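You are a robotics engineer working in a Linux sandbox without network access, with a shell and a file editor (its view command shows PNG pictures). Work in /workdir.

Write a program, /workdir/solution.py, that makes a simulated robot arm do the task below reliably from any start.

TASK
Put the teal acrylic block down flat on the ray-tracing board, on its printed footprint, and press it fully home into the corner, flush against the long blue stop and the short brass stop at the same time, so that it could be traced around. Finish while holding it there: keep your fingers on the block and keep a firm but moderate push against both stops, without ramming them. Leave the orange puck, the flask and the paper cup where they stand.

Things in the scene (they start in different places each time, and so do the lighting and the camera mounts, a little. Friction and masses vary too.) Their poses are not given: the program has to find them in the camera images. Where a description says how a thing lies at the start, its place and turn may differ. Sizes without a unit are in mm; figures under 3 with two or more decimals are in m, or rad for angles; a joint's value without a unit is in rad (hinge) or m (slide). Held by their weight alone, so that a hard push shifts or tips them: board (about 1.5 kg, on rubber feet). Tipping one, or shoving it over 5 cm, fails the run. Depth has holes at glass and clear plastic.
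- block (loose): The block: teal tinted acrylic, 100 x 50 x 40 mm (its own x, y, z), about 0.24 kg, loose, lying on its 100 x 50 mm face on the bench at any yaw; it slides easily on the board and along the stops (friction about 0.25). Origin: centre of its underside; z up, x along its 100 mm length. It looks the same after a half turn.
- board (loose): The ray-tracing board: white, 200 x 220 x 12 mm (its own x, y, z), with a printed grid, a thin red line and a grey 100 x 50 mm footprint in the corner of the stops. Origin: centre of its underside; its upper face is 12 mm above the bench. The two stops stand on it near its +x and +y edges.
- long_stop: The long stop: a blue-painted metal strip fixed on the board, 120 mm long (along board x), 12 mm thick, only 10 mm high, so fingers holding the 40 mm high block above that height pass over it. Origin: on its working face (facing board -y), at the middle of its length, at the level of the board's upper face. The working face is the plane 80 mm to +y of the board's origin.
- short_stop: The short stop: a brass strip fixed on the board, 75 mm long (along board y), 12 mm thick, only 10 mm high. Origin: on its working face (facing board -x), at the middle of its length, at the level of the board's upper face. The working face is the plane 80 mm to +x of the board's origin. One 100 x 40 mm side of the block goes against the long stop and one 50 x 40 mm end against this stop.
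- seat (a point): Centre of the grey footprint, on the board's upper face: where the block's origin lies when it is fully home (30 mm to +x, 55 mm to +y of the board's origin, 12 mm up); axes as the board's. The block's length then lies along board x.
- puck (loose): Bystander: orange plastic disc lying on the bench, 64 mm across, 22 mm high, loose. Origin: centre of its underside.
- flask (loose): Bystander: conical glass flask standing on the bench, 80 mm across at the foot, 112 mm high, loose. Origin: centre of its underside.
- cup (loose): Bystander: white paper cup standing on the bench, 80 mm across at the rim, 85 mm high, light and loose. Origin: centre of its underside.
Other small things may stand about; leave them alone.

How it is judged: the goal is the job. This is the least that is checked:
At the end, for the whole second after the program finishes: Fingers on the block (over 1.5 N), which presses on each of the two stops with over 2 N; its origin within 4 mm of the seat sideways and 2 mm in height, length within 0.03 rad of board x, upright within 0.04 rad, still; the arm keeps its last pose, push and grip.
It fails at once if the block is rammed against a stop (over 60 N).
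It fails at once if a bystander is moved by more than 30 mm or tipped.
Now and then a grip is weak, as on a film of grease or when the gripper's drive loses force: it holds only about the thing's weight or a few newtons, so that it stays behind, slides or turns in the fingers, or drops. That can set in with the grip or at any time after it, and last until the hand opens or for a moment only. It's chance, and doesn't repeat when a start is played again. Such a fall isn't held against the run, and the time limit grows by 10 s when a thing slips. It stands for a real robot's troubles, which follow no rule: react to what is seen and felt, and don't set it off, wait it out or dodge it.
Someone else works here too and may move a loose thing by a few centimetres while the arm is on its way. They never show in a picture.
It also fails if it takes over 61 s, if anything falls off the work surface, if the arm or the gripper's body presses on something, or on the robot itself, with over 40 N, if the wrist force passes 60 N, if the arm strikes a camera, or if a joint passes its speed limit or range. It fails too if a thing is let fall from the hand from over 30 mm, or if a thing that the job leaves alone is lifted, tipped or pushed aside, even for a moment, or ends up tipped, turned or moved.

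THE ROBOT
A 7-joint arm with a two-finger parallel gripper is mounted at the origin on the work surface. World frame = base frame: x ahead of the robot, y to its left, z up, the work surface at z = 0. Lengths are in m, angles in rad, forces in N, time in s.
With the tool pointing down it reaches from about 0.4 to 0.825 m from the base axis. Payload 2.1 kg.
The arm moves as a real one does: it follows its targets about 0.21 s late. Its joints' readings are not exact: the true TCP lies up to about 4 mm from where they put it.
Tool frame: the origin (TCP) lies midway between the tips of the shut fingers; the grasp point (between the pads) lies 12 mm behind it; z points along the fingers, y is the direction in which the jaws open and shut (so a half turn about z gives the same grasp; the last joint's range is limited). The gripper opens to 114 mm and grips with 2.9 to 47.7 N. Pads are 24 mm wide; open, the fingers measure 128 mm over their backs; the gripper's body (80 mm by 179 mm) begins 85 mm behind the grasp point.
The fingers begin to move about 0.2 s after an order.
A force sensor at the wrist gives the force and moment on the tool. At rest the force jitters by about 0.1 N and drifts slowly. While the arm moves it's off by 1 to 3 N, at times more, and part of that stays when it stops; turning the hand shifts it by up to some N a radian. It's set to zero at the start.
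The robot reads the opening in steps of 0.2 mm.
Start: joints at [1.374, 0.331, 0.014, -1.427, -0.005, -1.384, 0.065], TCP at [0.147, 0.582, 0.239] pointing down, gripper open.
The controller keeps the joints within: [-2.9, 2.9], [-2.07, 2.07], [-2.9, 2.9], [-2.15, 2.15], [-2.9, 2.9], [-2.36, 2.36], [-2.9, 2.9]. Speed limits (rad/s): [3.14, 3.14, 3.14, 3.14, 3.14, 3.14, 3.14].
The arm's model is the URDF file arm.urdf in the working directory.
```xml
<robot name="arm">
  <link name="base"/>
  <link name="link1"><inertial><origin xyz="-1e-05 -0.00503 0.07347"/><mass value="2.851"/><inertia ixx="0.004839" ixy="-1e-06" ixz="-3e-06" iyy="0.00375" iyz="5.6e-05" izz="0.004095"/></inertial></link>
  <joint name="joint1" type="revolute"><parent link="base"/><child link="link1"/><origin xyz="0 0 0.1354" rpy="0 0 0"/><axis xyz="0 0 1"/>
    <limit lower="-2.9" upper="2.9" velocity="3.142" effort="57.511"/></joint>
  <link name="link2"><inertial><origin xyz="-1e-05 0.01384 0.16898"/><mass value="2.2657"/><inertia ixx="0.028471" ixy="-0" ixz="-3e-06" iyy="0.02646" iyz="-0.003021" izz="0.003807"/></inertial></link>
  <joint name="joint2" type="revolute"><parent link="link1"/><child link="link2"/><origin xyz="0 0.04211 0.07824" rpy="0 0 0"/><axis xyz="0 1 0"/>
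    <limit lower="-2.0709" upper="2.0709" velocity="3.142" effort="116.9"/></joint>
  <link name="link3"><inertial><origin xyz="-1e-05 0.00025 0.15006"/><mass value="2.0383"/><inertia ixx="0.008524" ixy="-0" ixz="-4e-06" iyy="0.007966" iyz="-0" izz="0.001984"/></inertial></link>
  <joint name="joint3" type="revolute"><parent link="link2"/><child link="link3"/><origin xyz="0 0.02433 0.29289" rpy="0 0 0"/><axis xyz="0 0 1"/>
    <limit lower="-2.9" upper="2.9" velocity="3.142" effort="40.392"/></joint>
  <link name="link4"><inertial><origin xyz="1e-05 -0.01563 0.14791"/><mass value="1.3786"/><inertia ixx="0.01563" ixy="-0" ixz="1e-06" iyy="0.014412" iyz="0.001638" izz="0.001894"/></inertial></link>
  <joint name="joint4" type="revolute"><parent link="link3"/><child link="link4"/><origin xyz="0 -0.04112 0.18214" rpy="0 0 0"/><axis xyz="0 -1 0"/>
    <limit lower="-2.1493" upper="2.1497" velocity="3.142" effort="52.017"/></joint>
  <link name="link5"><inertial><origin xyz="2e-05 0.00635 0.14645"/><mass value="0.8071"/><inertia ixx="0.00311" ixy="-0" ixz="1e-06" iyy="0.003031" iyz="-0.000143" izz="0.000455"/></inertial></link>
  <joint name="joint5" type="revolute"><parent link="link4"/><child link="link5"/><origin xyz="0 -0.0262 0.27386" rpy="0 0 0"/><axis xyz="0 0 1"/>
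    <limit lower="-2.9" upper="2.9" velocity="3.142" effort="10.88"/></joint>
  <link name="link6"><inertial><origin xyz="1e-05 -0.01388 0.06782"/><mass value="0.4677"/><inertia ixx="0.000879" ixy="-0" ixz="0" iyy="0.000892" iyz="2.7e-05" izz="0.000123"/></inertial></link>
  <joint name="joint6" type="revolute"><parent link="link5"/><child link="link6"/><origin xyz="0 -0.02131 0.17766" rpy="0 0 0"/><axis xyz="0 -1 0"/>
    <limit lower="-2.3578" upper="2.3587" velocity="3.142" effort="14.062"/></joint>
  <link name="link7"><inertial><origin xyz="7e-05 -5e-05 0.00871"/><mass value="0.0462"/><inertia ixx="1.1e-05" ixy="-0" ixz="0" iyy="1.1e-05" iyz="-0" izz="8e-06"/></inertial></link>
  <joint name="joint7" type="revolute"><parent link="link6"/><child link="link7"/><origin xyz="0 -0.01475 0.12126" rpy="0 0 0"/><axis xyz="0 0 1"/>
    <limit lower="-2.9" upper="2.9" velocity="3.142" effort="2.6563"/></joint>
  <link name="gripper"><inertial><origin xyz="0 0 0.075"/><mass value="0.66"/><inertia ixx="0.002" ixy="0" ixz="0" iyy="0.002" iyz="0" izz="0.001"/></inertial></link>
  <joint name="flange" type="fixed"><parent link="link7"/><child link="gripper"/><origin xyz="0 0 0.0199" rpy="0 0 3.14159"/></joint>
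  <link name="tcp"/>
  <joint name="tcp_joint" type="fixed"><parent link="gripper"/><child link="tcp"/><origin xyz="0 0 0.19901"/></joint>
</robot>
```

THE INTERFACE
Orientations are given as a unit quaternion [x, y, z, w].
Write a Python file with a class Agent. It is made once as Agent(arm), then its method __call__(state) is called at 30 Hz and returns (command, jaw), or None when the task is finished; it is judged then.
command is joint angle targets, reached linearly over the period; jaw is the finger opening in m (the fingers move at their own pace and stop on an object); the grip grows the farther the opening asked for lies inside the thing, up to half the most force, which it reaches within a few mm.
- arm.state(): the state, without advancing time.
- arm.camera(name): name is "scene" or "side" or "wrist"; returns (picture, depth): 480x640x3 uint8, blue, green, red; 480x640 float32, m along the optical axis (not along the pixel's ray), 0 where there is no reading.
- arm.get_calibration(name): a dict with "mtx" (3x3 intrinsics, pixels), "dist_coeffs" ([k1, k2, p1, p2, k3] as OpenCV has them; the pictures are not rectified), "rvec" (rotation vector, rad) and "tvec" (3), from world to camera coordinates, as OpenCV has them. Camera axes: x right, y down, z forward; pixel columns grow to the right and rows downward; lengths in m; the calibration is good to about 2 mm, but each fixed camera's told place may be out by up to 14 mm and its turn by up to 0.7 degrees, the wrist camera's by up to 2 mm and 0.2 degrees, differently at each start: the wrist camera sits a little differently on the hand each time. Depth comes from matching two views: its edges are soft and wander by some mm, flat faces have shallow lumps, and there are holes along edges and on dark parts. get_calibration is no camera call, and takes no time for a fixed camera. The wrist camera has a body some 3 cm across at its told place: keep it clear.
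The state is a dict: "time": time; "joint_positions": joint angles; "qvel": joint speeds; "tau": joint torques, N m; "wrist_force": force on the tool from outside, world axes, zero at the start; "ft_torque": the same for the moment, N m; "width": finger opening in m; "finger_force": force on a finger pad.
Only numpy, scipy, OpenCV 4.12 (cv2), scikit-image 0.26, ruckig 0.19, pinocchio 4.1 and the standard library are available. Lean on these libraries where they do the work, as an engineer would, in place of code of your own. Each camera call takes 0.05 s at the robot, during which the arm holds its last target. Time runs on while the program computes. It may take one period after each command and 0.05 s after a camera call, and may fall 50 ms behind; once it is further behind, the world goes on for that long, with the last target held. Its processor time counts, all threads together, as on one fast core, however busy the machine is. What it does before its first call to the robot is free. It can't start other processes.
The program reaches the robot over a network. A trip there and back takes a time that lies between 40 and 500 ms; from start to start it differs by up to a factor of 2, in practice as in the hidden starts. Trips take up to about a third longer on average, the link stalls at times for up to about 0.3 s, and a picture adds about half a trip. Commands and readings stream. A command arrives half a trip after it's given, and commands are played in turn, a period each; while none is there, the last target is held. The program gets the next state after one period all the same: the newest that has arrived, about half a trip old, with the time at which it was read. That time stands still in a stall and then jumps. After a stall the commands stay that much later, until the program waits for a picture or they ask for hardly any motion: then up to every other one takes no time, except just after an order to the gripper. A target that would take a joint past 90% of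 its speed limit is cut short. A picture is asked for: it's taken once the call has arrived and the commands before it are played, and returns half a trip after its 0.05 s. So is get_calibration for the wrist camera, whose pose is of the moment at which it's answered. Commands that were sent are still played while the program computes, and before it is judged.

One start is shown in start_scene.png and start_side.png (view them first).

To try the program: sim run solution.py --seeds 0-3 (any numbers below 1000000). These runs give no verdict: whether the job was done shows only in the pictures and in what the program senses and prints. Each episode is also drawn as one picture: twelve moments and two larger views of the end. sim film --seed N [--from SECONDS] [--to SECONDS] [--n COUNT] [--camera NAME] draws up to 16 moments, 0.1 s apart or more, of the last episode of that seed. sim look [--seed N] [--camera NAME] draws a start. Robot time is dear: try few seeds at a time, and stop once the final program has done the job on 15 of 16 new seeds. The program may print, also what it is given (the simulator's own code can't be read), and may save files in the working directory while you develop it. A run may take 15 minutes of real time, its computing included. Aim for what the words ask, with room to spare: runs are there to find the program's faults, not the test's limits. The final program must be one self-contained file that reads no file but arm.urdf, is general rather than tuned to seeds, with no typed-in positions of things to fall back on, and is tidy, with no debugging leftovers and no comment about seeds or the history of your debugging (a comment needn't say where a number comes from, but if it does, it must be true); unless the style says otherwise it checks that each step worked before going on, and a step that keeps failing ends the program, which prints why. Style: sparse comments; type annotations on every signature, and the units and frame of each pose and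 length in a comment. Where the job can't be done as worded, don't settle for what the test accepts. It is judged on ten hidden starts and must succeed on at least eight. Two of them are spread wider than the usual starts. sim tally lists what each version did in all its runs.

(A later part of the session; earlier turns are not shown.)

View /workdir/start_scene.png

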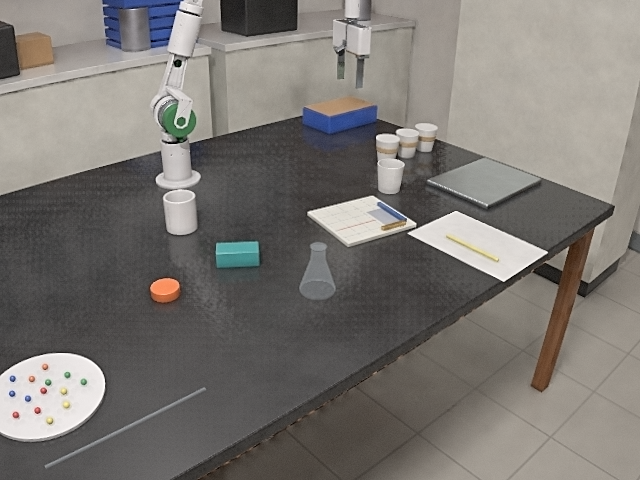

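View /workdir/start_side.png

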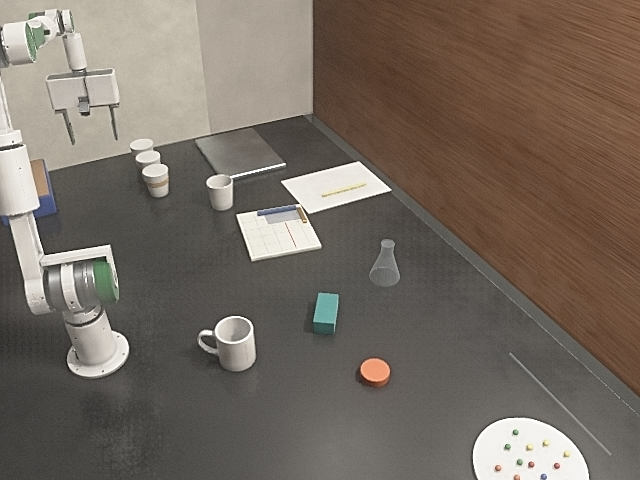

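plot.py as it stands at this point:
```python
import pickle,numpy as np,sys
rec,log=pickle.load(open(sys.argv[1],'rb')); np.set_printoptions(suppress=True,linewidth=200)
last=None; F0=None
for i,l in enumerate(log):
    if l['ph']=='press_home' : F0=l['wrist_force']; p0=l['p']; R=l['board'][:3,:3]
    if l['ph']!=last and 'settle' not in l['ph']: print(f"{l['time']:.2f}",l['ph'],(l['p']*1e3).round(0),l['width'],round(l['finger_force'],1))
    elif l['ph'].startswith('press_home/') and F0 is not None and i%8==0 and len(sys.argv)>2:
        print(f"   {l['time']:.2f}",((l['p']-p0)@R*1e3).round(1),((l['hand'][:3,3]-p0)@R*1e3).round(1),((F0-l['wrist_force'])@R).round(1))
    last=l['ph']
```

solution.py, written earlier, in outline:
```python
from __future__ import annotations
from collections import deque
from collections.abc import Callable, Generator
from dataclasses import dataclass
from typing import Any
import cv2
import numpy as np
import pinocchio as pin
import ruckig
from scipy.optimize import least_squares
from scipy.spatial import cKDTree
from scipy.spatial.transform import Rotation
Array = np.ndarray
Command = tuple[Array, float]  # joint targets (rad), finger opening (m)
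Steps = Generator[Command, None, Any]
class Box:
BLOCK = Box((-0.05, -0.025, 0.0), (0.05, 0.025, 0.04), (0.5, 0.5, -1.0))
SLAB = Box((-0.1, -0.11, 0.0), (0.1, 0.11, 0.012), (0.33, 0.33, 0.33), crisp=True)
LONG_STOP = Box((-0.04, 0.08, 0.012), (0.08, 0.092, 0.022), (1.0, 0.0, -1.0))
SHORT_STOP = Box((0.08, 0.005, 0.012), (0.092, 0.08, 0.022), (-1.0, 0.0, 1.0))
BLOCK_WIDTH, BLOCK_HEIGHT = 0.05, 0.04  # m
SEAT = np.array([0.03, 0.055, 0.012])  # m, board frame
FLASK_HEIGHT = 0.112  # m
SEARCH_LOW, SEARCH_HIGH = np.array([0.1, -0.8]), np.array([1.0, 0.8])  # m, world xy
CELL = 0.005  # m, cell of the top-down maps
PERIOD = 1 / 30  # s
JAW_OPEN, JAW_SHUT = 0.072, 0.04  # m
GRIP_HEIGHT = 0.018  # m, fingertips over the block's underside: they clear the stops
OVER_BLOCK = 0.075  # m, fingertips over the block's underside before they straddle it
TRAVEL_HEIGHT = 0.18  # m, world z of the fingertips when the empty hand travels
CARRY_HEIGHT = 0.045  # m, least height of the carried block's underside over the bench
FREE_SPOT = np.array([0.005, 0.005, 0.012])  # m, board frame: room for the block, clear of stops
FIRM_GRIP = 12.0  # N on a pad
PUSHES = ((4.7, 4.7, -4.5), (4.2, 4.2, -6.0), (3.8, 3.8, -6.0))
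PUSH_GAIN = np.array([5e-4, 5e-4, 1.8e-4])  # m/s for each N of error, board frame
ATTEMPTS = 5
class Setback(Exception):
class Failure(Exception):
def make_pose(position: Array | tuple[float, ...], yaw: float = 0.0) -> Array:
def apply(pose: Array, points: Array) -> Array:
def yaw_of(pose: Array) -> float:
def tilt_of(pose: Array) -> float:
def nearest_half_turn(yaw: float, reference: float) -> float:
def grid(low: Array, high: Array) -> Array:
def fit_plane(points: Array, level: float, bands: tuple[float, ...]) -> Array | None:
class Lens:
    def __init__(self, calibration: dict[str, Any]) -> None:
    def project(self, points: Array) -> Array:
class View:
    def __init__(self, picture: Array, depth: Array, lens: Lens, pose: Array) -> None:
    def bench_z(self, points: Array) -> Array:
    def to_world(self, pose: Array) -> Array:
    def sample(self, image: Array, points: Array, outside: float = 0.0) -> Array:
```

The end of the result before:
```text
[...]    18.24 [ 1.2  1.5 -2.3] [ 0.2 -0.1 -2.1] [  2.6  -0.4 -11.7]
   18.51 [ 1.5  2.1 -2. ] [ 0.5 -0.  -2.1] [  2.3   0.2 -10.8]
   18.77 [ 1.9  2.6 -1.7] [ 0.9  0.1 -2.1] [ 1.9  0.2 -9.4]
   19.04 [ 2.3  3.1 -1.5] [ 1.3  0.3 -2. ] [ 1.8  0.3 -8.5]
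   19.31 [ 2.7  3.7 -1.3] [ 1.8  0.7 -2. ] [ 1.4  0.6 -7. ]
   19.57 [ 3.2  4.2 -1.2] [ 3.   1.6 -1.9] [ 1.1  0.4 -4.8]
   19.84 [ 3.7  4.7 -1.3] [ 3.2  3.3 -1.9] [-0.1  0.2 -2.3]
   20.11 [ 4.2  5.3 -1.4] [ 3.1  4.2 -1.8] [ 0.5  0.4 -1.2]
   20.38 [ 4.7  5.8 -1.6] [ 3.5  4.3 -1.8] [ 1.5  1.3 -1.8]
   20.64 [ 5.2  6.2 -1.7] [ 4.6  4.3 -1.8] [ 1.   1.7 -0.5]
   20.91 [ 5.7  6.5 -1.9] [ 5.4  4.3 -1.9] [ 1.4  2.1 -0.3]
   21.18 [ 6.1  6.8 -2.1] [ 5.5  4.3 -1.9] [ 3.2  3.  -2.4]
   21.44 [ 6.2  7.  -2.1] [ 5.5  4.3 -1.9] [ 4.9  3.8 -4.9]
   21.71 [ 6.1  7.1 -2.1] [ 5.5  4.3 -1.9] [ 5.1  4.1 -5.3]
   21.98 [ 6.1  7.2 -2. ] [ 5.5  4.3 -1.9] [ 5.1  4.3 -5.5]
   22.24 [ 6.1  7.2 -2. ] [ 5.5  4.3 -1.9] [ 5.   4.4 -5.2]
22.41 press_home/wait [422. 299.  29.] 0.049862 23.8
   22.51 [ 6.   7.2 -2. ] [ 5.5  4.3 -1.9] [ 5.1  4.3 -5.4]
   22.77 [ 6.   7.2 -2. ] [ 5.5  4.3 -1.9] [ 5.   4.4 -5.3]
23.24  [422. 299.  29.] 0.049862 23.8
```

```bash
cd /workdir; cat > t9.py <<'E'
from solution import *
import pickle,sys
rec,log=pickle.load(open(sys.argv[1],'rb'))
def f(p): return None if p is None else f"{(p[:3,3]*1e3).round(1)} {nearest_half_turn(yaw_of(p),0):.4f} {p[:2,2].round(3)}"
L=None
for r in rec:
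    if r['n']!='wrist': continue
    L=L or Lens(r['c']); v=View(r['im'],r['dp'],L,r['pose']); g=r['board']
    b=measure_block(v); B=measure_board(v,g)
    if b is not None and B is not None: print(round(r['t'],1),'inhand',f(np.linalg.inv(r['hand'])@v.to_world(b)),'| board',f(B),'| rel',f(np.linalg.inv(B@make_pose(SEAT))@b),'| hand',round(yaw_of(r['hand']),4))
E
for i in 7 8; do python3 t9.py data/run_00$i.pkl; done; python3 plot.py data/run_007.pkl 1;  python3 plot.py data/run_008.pkl 1
```

```text
12.0 inhand [  0.1  -1.3 -17.5] 0.0021 [-0.003  0.001] | board [455.3 179.2   0. ] -0.1001 [0. 0.] | rel [-11.4 -39.2  35.4] -0.0208 [-0.002  0.001] | hand -0.1229
13.3 inhand [  0.1  -0.8 -17.6] 0.0084 [-0.004  0.003] | board [455.5 179.    0. ] -0.1006 [0. 0.] | rel [-3.9 -3.2 16.3] 0.0069 [-0.005  0.003] | hand -0.1021
14.5 inhand [  0.1  -1.2 -17.6] 0.0014 [-0.003  0.003] | board [455.7 179.1   0. ] -0.1008 [0. 0.] | rel [-4.4 -4.6  2.6] -0.0067 [-0.002  0.003] | hand -0.1089
21.3 inhand [  0.1   0.  -17.6] -0.0362 [-0.003  0.003] | board [455.7 179.1   0. ] -0.1015 [0. 0.] | rel [0.8 1.  0.6] -0.0406 [0.    0.008] | hand -0.1059
22.7 inhand [  0.1  -1.2 -17.6] 0.0011 [-0.004  0.001] | board [455.6 179.    0. ] -0.1009 [0. 0.] | rel [-3.1 -3.5  1.6] -0.0073 [-0.004  0.   ] | hand -0.1093
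23.7 inhand [ -0.7  -1.2 -18.7] 0.0022 [ 0.002 -0.001] | board [455.5 179.    0. ] -0.1007 [0. 0.] | rel [-3.3 -3.6  0.4] -0.0058 [-0.    -0.002] | hand -0.1087
25.4 inhand [ -0.4  -0.8 -18.6] 0.0114 [0.002 0.   ] | board [455.7 179.    0. ] -0.1004 [0. 0.] | rel [-3.8 -3.6 15.4] 0.0029 [ 0.002 -0.   ] | hand -0.1088
26.6 inhand [ -0.4  -1.1 -18.6] 0.0010 [ 0.001 -0.001] | board [455.6 179.1   0. ] -0.1008 [0. 0.] | rel [-3.9 -4.4  2.9] -0.0099 [ 0.001 -0.   ] | hand -0.1118
33.1 inhand [ -0.4  -0.8 -18.6] -0.0059 [-0.001 -0.001] | board [455.7 179.1   0. ] -0.1017 [0. 0.] | rel [ 0.6 -0.   0.6] -0.0132 [0.002 0.004] | hand -0.109
17.0 inhand [  0.   -1.3 -18. ] 0.0006 [-0.001  0.002] | board [537.9 135.5   0. ] -0.3359 [0. 0.] | rel [-27.  -53.2  36.9] -0.0674 [-0.     0.002] | hand -0.4039
18.4 inhand [  0.3  -0.  -18. ] 0.0037 [-0.001  0.002] | board [538.9 136.7   0. ] -0.3383 [0. 0.] | rel [-4.5 -4.  16.3] 0.0057 [-0.001  0.002] | hand -0.3362
19.6 inhand [  0.3  -1.4 -18. ] 0.0002 [-0.001  0.002] | board [538.9 136.7   0. ] -0.3379 [0. 0.] | rel [-4.2 -5.6  2.7] -0.0036 [-0.     0.003] | hand -0.3418
26.7 inhand [  0.3   1.1 -18. ] -0.0250 [-0.002  0.002] | board [538.8 136.6   0. ] -0.3396 [0. 0.] | rel [1.3 1.1 0.3] -0.0246 [0.    0.007] | hand -0.3393
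28.1 inhand [  0.3  -1.3 -18. ] 0.0014 [-0.    -0.001] | board [538.8 136.4   0. ] -0.3388 [0. 0.] | rel [-2.7 -4.7  1.3] -0.0021 [-0.    -0.001] | hand -0.3423
29.1 inhand [ -0.4  -0.4 -19.1] -0.0002 [0.002 0.003] | board [538.5 136.1   0. ] -0.3378 [0. 0.] | rel [-2.6 -3.5  0.2] -0.0041 [-0.     0.002] | hand -0.3418
30.9 inhand [ -0.3  -0.5 -19.2] 0.0164 [0.002 0.002] | board [538.8 136.6   0. ] -0.3387 [0. 0.] | rel [-3.2 -4.7 14.7] 0.0126 [0.002 0.002] | hand -0.3424
32.2 inhand [ -0.2   0.1 -19.3] 0.0011 [ 0.001 -0.002] | board [538.7 136.7   0. ] -0.3381 [0. 0.] | rel [-3.4 -3.1  2.6] -0.0157 [-0.    -0.003] | hand -0.3549
45.6 inhand [ -0.4   0.2 -19.1] 0.0011 [-0.004 -0.003] | board [538.8 136.7   0. ] -0.3388 [0. 0.] | rel [ 1.2 -0.3  0.2] -0.0134 [-0.     0.001] | hand -0.3533
0.12 approach/move [144. 583. 238.] 0.113471 0.0
4.48 grasp/move [ 586. -199.  180.] 0.071997 0.0
6.07 grasp/move [ 574. -195.   72.] 0.071997 0.0
7.55 grasp/wait [ 574. -195.   16.] 0.071997 0.0
8.30 carry/move_to_height/move [ 574. -195.   16.] 0.049862 23.8
9.47 carry/move [ 574. -195.   63.] 0.049862 23.8
11.88 line_up/move_block/move [476. 194.  63.] 0.049862 23.8
13.18 line_up/move_block/move [486. 229.  44.] 0.049862 23.8
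14.38 press_home [486. 228.  30.] 0.049862 23.8
14.86 press_home/creep_down [486. 228.  30.] 0.049862 23.8
   14.93 [ 0.   0.  -0.2] [-0. -0.  0.] [-0.2 -0.1 -0. ]
   15.19 [ 0.   0.  -0.7] [-0.   0.  -0.2] [-0.3 -0.1 -0. ]
   15.46 [ 0.   0.  -1.3] [-0.   0.  -0.7] [-0.1 -0.1 -0.1]
   15.72 [ 0.   0.  -1.8] [-0.   0.  -1.3] [-0.4 -0.3 -0. ]
   15.99 [ 0.   0.  -2.3] [-0.   0.  -1.7] [-0.4 -0.2 -0.6]
16.12 press_home/regulate [486. 228.  28.] 0.049862 23.8
   16.26 [ 0.3  0.3 -2.6] [ 0.   0.  -1.8] [-0.7 -0.1 -2.7]
   16.52 [ 0.9  0.9 -2.6] [ 0.   0.  -1.9] [ 0.5  0.5 -8.4]
   16.79 [ 1.4  1.4 -2.3] [ 0.1  0.  -1.9] [  1.    0.6 -10.8]
   17.05 [ 1.8  1.9 -2.1] [ 0.2  0.1 -1.9] [  1.6   1.  -10.6]
   17.32 [ 2.   2.1 -1.9] [ 0.5  0.3 -1.9] [ 1.7  0.9 -9.9]
   17.59 [ 2.4  2.6 -1.7] [ 0.7  0.5 -1.9] [ 1.6  0.8 -9.3]
   17.86 [ 2.8  3.1 -1.5] [ 1.1  0.7 -1.9] [ 1.2  0.9 -8.4]
   18.12 [ 3.3  3.6 -1.3] [ 1.5  1.  -1.9] [ 1.2  0.8 -7.7]
   18.39 [ 3.7  4.1 -1.1] [ 1.9  1.3 -1.9] [ 1.2  0.9 -7.5]
   18.66 [ 4.2  4.6 -1. ] [ 2.3  1.6 -1.9] [ 1.2  0.8 -7. ]
   18.93 [ 4.7  5.1 -0.9] [ 3.5  2.5 -1.8] [ 0.9  0.7 -4.8]
   19.19 [ 5.2  5.7 -1. ] [ 4.5  3.4 -1.8] [ 0.2  0.2 -2.3]
   19.46 [ 5.7  6.2 -1.1] [ 4.7  4.1 -1.7] [-0.4  1.5 -0.8]
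   19.73 [ 6.2  6.5 -1.3] [ 5.   4.3 -1.7] [ 1.   2.3 -0.7]
   19.99 [ 6.6  6.7 -1.5] [ 5.   4.3 -1.7] [ 3.   3.9 -2.5]
   20.15 [ 6.7  6.8 -1.5] [ 5.   4.3 -1.7] [ 4.1  4.1 -3.7]
   20.52 [ 6.7  6.8 -1.5] [ 5.1  4.4 -1.7] [ 4.6  4.6 -4.4]
20.76 press_home/wait [494. 234.  29.] 0.049862 23.8
   20.79 [ 6.7  6.8 -1.5] [ 5.1  4.3 -1.7] [ 4.7  4.5 -4.4]
   21.06 [ 6.7  6.8 -1.5] [ 5.1  4.4 -1.7] [ 4.8  4.6 -4.4]
21.16 press_home/move [494. 234.  29.] 0.049862 23.8
   21.56 [ 4.5  4.3 -1.2] [ 5.1  4.4 -1.7] [ 4.7  4.7 -4.4]
   21.82 [ 1.1  0.4 -0.7] [ 5.   4.3 -1.7] [ 2.   3.1 -1.9]
   22.09 [ 1.1  0.4 -0.7] [ 2.3  3.9 -1. ] [0.1 1.  0.3]
   22.36 [ 1.1  0.4 -0.7] [ 1.1  2.6 -0.6] [0.3 0.2 0.1]
22.62 release/creep_down [488. 228.  29.] 0.049862 23.8
22.91 release/wait [488. 228.  29.] 0.049862 23.8
23.57 grasp/wait [488. 228.  29.] 0.071997 0.0
24.32 carry/move_to_height/move [488. 228.  29.] 0.049862 23.8
25.29 line_up/move_block/move [488. 228.  45.] 0.049862 23.8
26.46 press_home [487. 228.  31.] 0.049862 23.8
26.93 press_home/creep_down [487. 228.  31.] 0.049862 23.8
   27.00 [ 0.   0.  -0.2] [ 0.  -0.1  0. ] [-0.1 -0.   0.2]
   27.27 [ 0.   0.  -0.7] [ 0.1 -0.1 -0.2] [-0.1  0.1 -0.1]
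   27.53 [ 0.   0.  -1.3] [ 0.  -0.1 -0.7] [-0.2  0.   0. ]
   27.80 [ 0.   0.  -1.8] [ 0.  -0.1 -1.2] [-0.1 -0.1 -0.1]
   28.07 [ 0.   0.  -2.3] [ 0.1 -0.1 -1.8] [ 0.1 -0.1  0.1]
   28.33 [ 0.   0.  -2.9] [ 0.1 -0.1 -2. ] [ 0.2  0.  -1.5]
28.37 press_home/regulate [487. 228.  28.] 0.049862 23.8
   28.60 [ 0.5  0.5 -2.9] [ 0.1 -0.1 -2.1] [ 0.8  0.4 -5.3]
   28.87 [ 1.   1.  -2.8] [ 0.1 -0.1 -2.1] [ 1.6  1.  -9.9]
   29.13 [ 1.3  1.5 -2.5] [ 0.2  0.  -2.1] [  1.8   1.4 -10.7]
   29.40 [ 1.7  1.9 -2.2] [ 0.5  0.2 -2.1] [ 1.8  1.2 -9.8]
   29.67 [ 2.1  2.4 -2. ] [ 0.8  0.5 -2.1] [ 1.4  0.8 -8.7]
   29.93 [ 2.5  2.9 -1.8] [ 1.2  0.7 -2.1] [ 1.6  1.  -8.4]
   30.20 [ 2.9  3.4 -1.6] [ 1.6  1.  -2.1] [ 1.5  0.8 -7.5]
   30.47 [ 3.4  3.9 -1.5] [ 2.   1.3 -2.1] [ 1.3  0.9 -7.3]
   30.73 [ 3.8  4.4 -1.4] [ 2.7  1.8 -2.1] [ 0.8  0.7 -5.7]
   31.00 [ 4.3  4.9 -1.3] [ 3.7  3.2 -2.1] [ 0.2  0.5 -3.2]
   31.27 [ 4.8  5.4 -1.4] [ 4.  4. -2.] [ 0.2  1.2 -2.1]
   31.53 [ 5.3  5.8 -1.6] [ 4.4  4.1 -1.9] [ 1.2  2.2 -1.4]
   31.80 [ 5.7  6.2 -1.7] [ 4.6  4.1 -1.9] [ 2.8  3.1 -2.4]
   32.07 [ 5.9  6.3 -1.8] [ 4.7  4.1 -1.9] [ 4.3  4.  -3.6]
   32.33 [ 5.9  6.4 -1.8] [ 4.7  4.1 -1.9] [ 4.8  4.4 -4.3]
32.57 press_home/wait [494. 234.  29.] 0.049862 23.8
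   32.60 [ 5.8  6.4 -1.8] [ 4.7  4.1 -1.9] [ 5.1  4.4 -4.5]
   32.87 [ 5.8  6.4 -1.8] [ 4.7  4.1 -1.9] [ 4.7  4.3 -4.4]
   33.34 [ 5.8  6.4 -1.8] [ 4.7  4.1 -1.9] [ 4.9  4.4 -4.4]
33.41  [494. 234.  29.] 0.049862 23.8
0.16 approach/move [144. 583. 238.] 0.113471 0.0
5.30 grasp/move [ 545. -292.  180.] 0.071997 0.0
6.86 grasp/move [ 550. -290.   71.] 0.071997 0.0
8.41 grasp/wait [ 550. -290.   14.] 0.071997 0.0
9.21 carry/move_to_height/move [ 550. -290.   14.] 0.049862 23.9
10.38 release/wait [ 550. -290.   63.] 0.040076 0.0
11.11 grasp/move [ 550. -290.   63.] 0.071997 0.0
12.53 grasp/wait [ 547. -289.   14.] 0.071997 0.0
13.28 carry/move_to_height/move [ 547. -289.   14.] 0.049862 23.8
14.44 carry/move [ 547. -289.   63.] 0.049862 23.8
16.93 line_up/move_block/move [542. 138.  63.] 0.049862 23.8
18.32 line_up/move_block/move [580. 176.  42.] 0.049862 23.8
19.53 press_home [580. 176.  28.] 0.049862 23.8
20.04 press_home/creep_down [580. 176.  28.] 0.049862 23.8
   20.31 [ 0.   0.  -0.6] [-0.   0.  -0.1] [-0.   0.1 -0. ]
   20.57 [ 0.   0.  -1.1] [-0.   0.  -0.6] [-0.1  0.1 -0.2]
   20.84 [ 0.   0.  -1.7] [-0.   0.  -1.1] [-0.1  0.1 -0.1]
   21.10 [ 0.   0.  -2.2] [-0.   0.  -1.6] [ 0.4  0.2 -0.2]
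   21.38 [ 0.   0.  -2.7] [-0.   0.  -2.2] [ 0.4  0.3 -0.5]
21.54 press_home/regulate [580. 176.  25.] 0.049862 23.8
   21.63 [ 0.3  0.3 -3.1] [-0.   0.  -2.2] [ 0.5  0.3 -2.3]
   21.91 [ 0.8  0.8 -3.1] [-0.   0.  -2.3] [ 1.5  1.1 -7.5]
   22.18 [ 1.2  1.3 -2.8] [-0.   0.  -2.3] [  2.    1.5 -10.6]
   22.44 [ 1.5  1.7 -2.5] [ 0.2  0.2 -2.3] [  2.3   1.4 -10.3]
   22.71 [ 1.9  2.1 -2.3] [ 0.5  0.4 -2.3] [ 2.   1.7 -9.5]
   22.98 [ 2.3  2.5 -2.1] [ 0.9  0.7 -2.3] [ 1.5  1.7 -8.6]
   23.24 [ 2.7  3.  -1.9] [ 1.2  1.  -2.3] [ 1.6  1.7 -8.4]
   23.51 [ 3.1  3.4 -1.7] [ 1.9  1.6 -2.3] [ 1.3  1.5 -7. ]
   23.77 [ 3.6  3.8 -1.6] [ 2.9  2.5 -2.3] [ 1.1  1.5 -5.5]
   24.04 [ 4.1  4.2 -1.6] [ 3.6  3.1 -2.2] [ 0.7  0.8 -4. ]
   24.31 [ 4.6  4.7 -1.7] [ 4.1  3.6 -2.2] [ 0.6  0.8 -2.2]
   24.57 [ 5.1  5.2 -1.8] [ 4.6  3.7 -2.2] [ 1.1  1.1 -1.3]
   24.84 [ 5.7  5.7 -2. ] [ 5.2  3.8 -2.2] [ 0.5  2.3 -1.3]
   25.11 [ 6.1  5.9 -2.1] [ 5.3  3.9 -2.1] [ 2.1  3.7 -2.7]
   25.38 [ 6.4  6.  -2.1] [ 5.4  4.  -2.1] [ 4.   4.9 -4.5]
   25.64 [ 6.4  6.  -2.1] [ 5.4  4.  -2.1] [ 4.3  5.  -4.8]
   25.91 [ 6.5  5.9 -2.1] [ 5.4  4.  -2.1] [ 4.4  5.  -4.9]
   26.17 [ 6.5  5.9 -2.1] [ 5.4  4.  -2.1] [ 4.4  5.1 -4.9]
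26.21 press_home/wait [588. 180.  26.] 0.049862 23.8
   26.44 [ 6.5  5.9 -2.1] [ 5.4  4.  -2.1] [ 4.3  5.2 -4.6]
26.61 press_home/move [588. 180.  26.] 0.049862 23.8
   26.93 [ 5.8  5.  -2. ] [ 5.4  4.  -2.1] [ 4.6  5.  -4.8]
   27.19 [ 1.4  0.  -1.1] [ 5.4  4.  -2.1] [ 4.4  4.6 -5.7]
   27.47 [ 1.4  0.  -1.1] [ 2.7  3.7 -2.2] [-0.2  1.9  0.1]
   27.73 [ 1.4  0.  -1.1] [ 0.8  2.6 -1.5] [-0.2  0.5  0.2]
28.00 release/creep_down [581. 176.  27.] 0.049862 23.8
28.32 release/wait [581. 176.  26.] 0.049862 23.8
28.98 grasp/wait [581. 176.  26.] 0.071997 0.0
29.73 carry/move_to_height/move [581. 176.  26.] 0.049862 23.8
30.77 line_up/move_block/move [581. 176.  42.] 0.049862 23.8
32.12 press_home [581. 176.  30.] 0.049862 23.8
32.62 press_home/creep_down [581. 176.  30.] 0.049862 23.8
   32.68 [ 0.   0.  -0.2] [0.3 0.3 0. ] [-0.2 -0.   0.1]
   32.96 [ 0.   0.  -0.7] [ 0.2  0.2 -0.1] [-0.1  0.2 -0.3]
   33.23 [ 0.   0.  -1.3] [-0.1 -0.1 -0.8] [-0.2 -0.  -0.1]
   33.49 [ 0.   0.  -1.8] [-0.1 -0.  -1.3] [-0.2 -0.4  0.2]
   33.76 [ 0.   0.  -2.3] [-0.   0.  -1.8] [-0.5 -0.2 -0.1]
   34.02 [ 0.   0.  -2.9] [-0.   0.  -2.1] [-0.5 -0.2 -1.1]
34.09 press_home/regulate [581. 176.  27.] 0.049862 23.8
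   34.29 [ 0.5  0.5 -3. ] [-0.1  0.  -2.2] [-0.2 -0.3 -3.5]
   34.56 [ 1.  1. -3.] [-0.1  0.1 -2.3] [ 0.2  0.2 -8.4]
   34.82 [ 1.5  1.5 -2.7] [-0.1  0.1 -2.4] [  1.1   0.7 -10.3]
   35.09 [ 2.   2.  -2.5] [ 0.   0.1 -2.5] [  1.2   1.1 -10.2]
   35.36 [ 2.5  2.5 -2.2] [ 0.4  0.5 -2.5] [ 1.1  0.9 -9.2]
   35.62 [ 2.9  3.  -2. ] [ 0.9  0.9 -2.5] [ 1.1  1.  -8.5]
   35.89 [ 3.4  3.5 -1.8] [ 1.3  1.3 -2.5] [ 1.   0.8 -8. ]
   36.16 [ 3.9  4.  -1.7] [ 2.7  2.4 -2.5] [ 0.6  0.6 -5.9]
   36.42 [ 4.4  4.6 -1.6] [ 3.7  3.  -2.4] [ 0.5  0.9 -4.4]
   36.69 [ 4.9  5.  -1.6] [ 4.   3.  -2.4] [ 0.9  1.8 -3.2]
   36.96 [ 5.5  5.4 -1.8] [ 5.1  3.1 -2.4] [ 0.8  2.3 -1.4]
   37.23 [ 5.9  5.6 -1.9] [ 5.1  3.1 -2.4] [ 1.7  3.9 -1. ]
   37.48 [ 6.1  5.6 -2. ] [ 5.1  3.1 -2.4] [ 2.7  4.4 -1.8]
   37.76 [ 6.3  5.7 -2.1] [ 5.2  3.1 -2.4] [ 3.1  4.4 -2.2]
   38.02 [ 6.5  5.7 -2.2] [ 5.2  3.1 -2.4] [ 3.6  4.7 -2.9]
   38.29 [ 6.6  5.6 -2.2] [ 5.2  3.1 -2.4] [ 3.7  5.  -3.4]
   38.56 [ 6.7  5.6 -2.3] [ 5.2  3.1 -2.4] [ 3.9  5.2 -3.7]
   38.83 [ 6.8  5.5 -2.3] [ 5.2  3.1 -2.4] [ 4.1  5.3 -3.9]
   39.09 [ 6.9  5.4 -2.4] [ 5.2  3.1 -2.4] [ 4.1  5.2 -3.9]
   39.36 [ 6.9  5.3 -2.4] [ 5.2  3.1 -2.4] [ 4.2  5.3 -4.1]
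   39.62 [ 7.   5.3 -2.4] [ 5.2  3.1 -2.4] [ 4.1  5.1 -4.1]
   39.89 [ 7.1  5.2 -2.4] [ 5.2  3.1 -2.4] [ 4.3  5.1 -4.1]
   40.16 [ 7.1  5.1 -2.4] [ 5.2  3.1 -2.4] [ 4.1  5.1 -4.2]
   40.42 [ 7.2  5.  -2.4] [ 5.2  3.1 -2.4] [ 4.2  5.2 -4.3]
   40.69 [ 7.2  5.  -2.4] [ 5.2  3.1 -2.4] [ 4.2  5.  -4.2]
   40.96 [ 7.3  4.9 -2.5] [ 5.2  3.1 -2.4] [ 4.1  5.2 -4.2]
   41.23 [ 7.3  4.8 -2.5] [ 5.2  3.1 -2.4] [ 4.1  5.2 -4.3]
   41.49 [ 7.4  4.8 -2.5] [ 5.2  3.1 -2.4] [ 4.   5.1 -4. ]
   41.75 [ 7.5  4.7 -2.5] [ 5.2  3.1 -2.4] [ 4.2  5.3 -4.2]
   42.02 [ 7.5  4.6 -2.5] [ 5.2  3.1 -2.4] [ 4.1  5.3 -4.2]
   42.29 [ 7.6  4.5 -2.5] [ 5.2  3.1 -2.4] [ 4.2  5.2 -4.1]
   42.56 [ 7.7  4.5 -2.5] [ 5.2  3.1 -2.4] [ 4.1  5.1 -4.3]
   42.83 [ 7.7  4.4 -2.5] [ 5.3  3.1 -2.4] [ 4.2  5.4 -4.8]
   43.09 [ 7.8  4.3 -2.5] [ 5.3  3.1 -2.4] [ 4.3  5.3 -4.7]
   43.36 [ 7.8  4.2 -2.5] [ 5.3  3.1 -2.4] [ 4.3  5.3 -4.6]
   43.62 [ 7.8  4.1 -2.5] [ 5.3  3.1 -2.4] [ 4.3  5.2 -4.9]
   43.88 [ 7.9  4.1 -2.5] [ 5.3  3.1 -2.4] [ 4.1  5.4 -4.7]
   44.16 [ 7.9  4.  -2.5] [ 5.3  3.1 -2.4] [ 4.3  5.1 -4.9]
   44.42 [ 8.   3.9 -2.4] [ 5.3  3.1 -2.4] [ 4.3  5.1 -4.8]
   44.69 [ 8.   3.9 -2.4] [ 5.3  3.1 -2.4] [ 4.3  5.  -4.9]
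   44.96 [ 8.1  3.8 -2.4] [ 5.3  3.1 -2.4] [ 4.3  5.  -4.9]
45.06 press_home/wait [590. 177.  27.] 0.049862 23.8
   45.23 [ 8.1  3.8 -2.4] [ 5.3  3.1 -2.4] [ 4.4  5.  -5.2]
   45.69 [ 8.1  3.8 -2.4] [ 5.3  3.1 -2.4] [ 4.3  5.2 -5.2]
45.89  [590. 177.  27.] 0.049862 23.8
```

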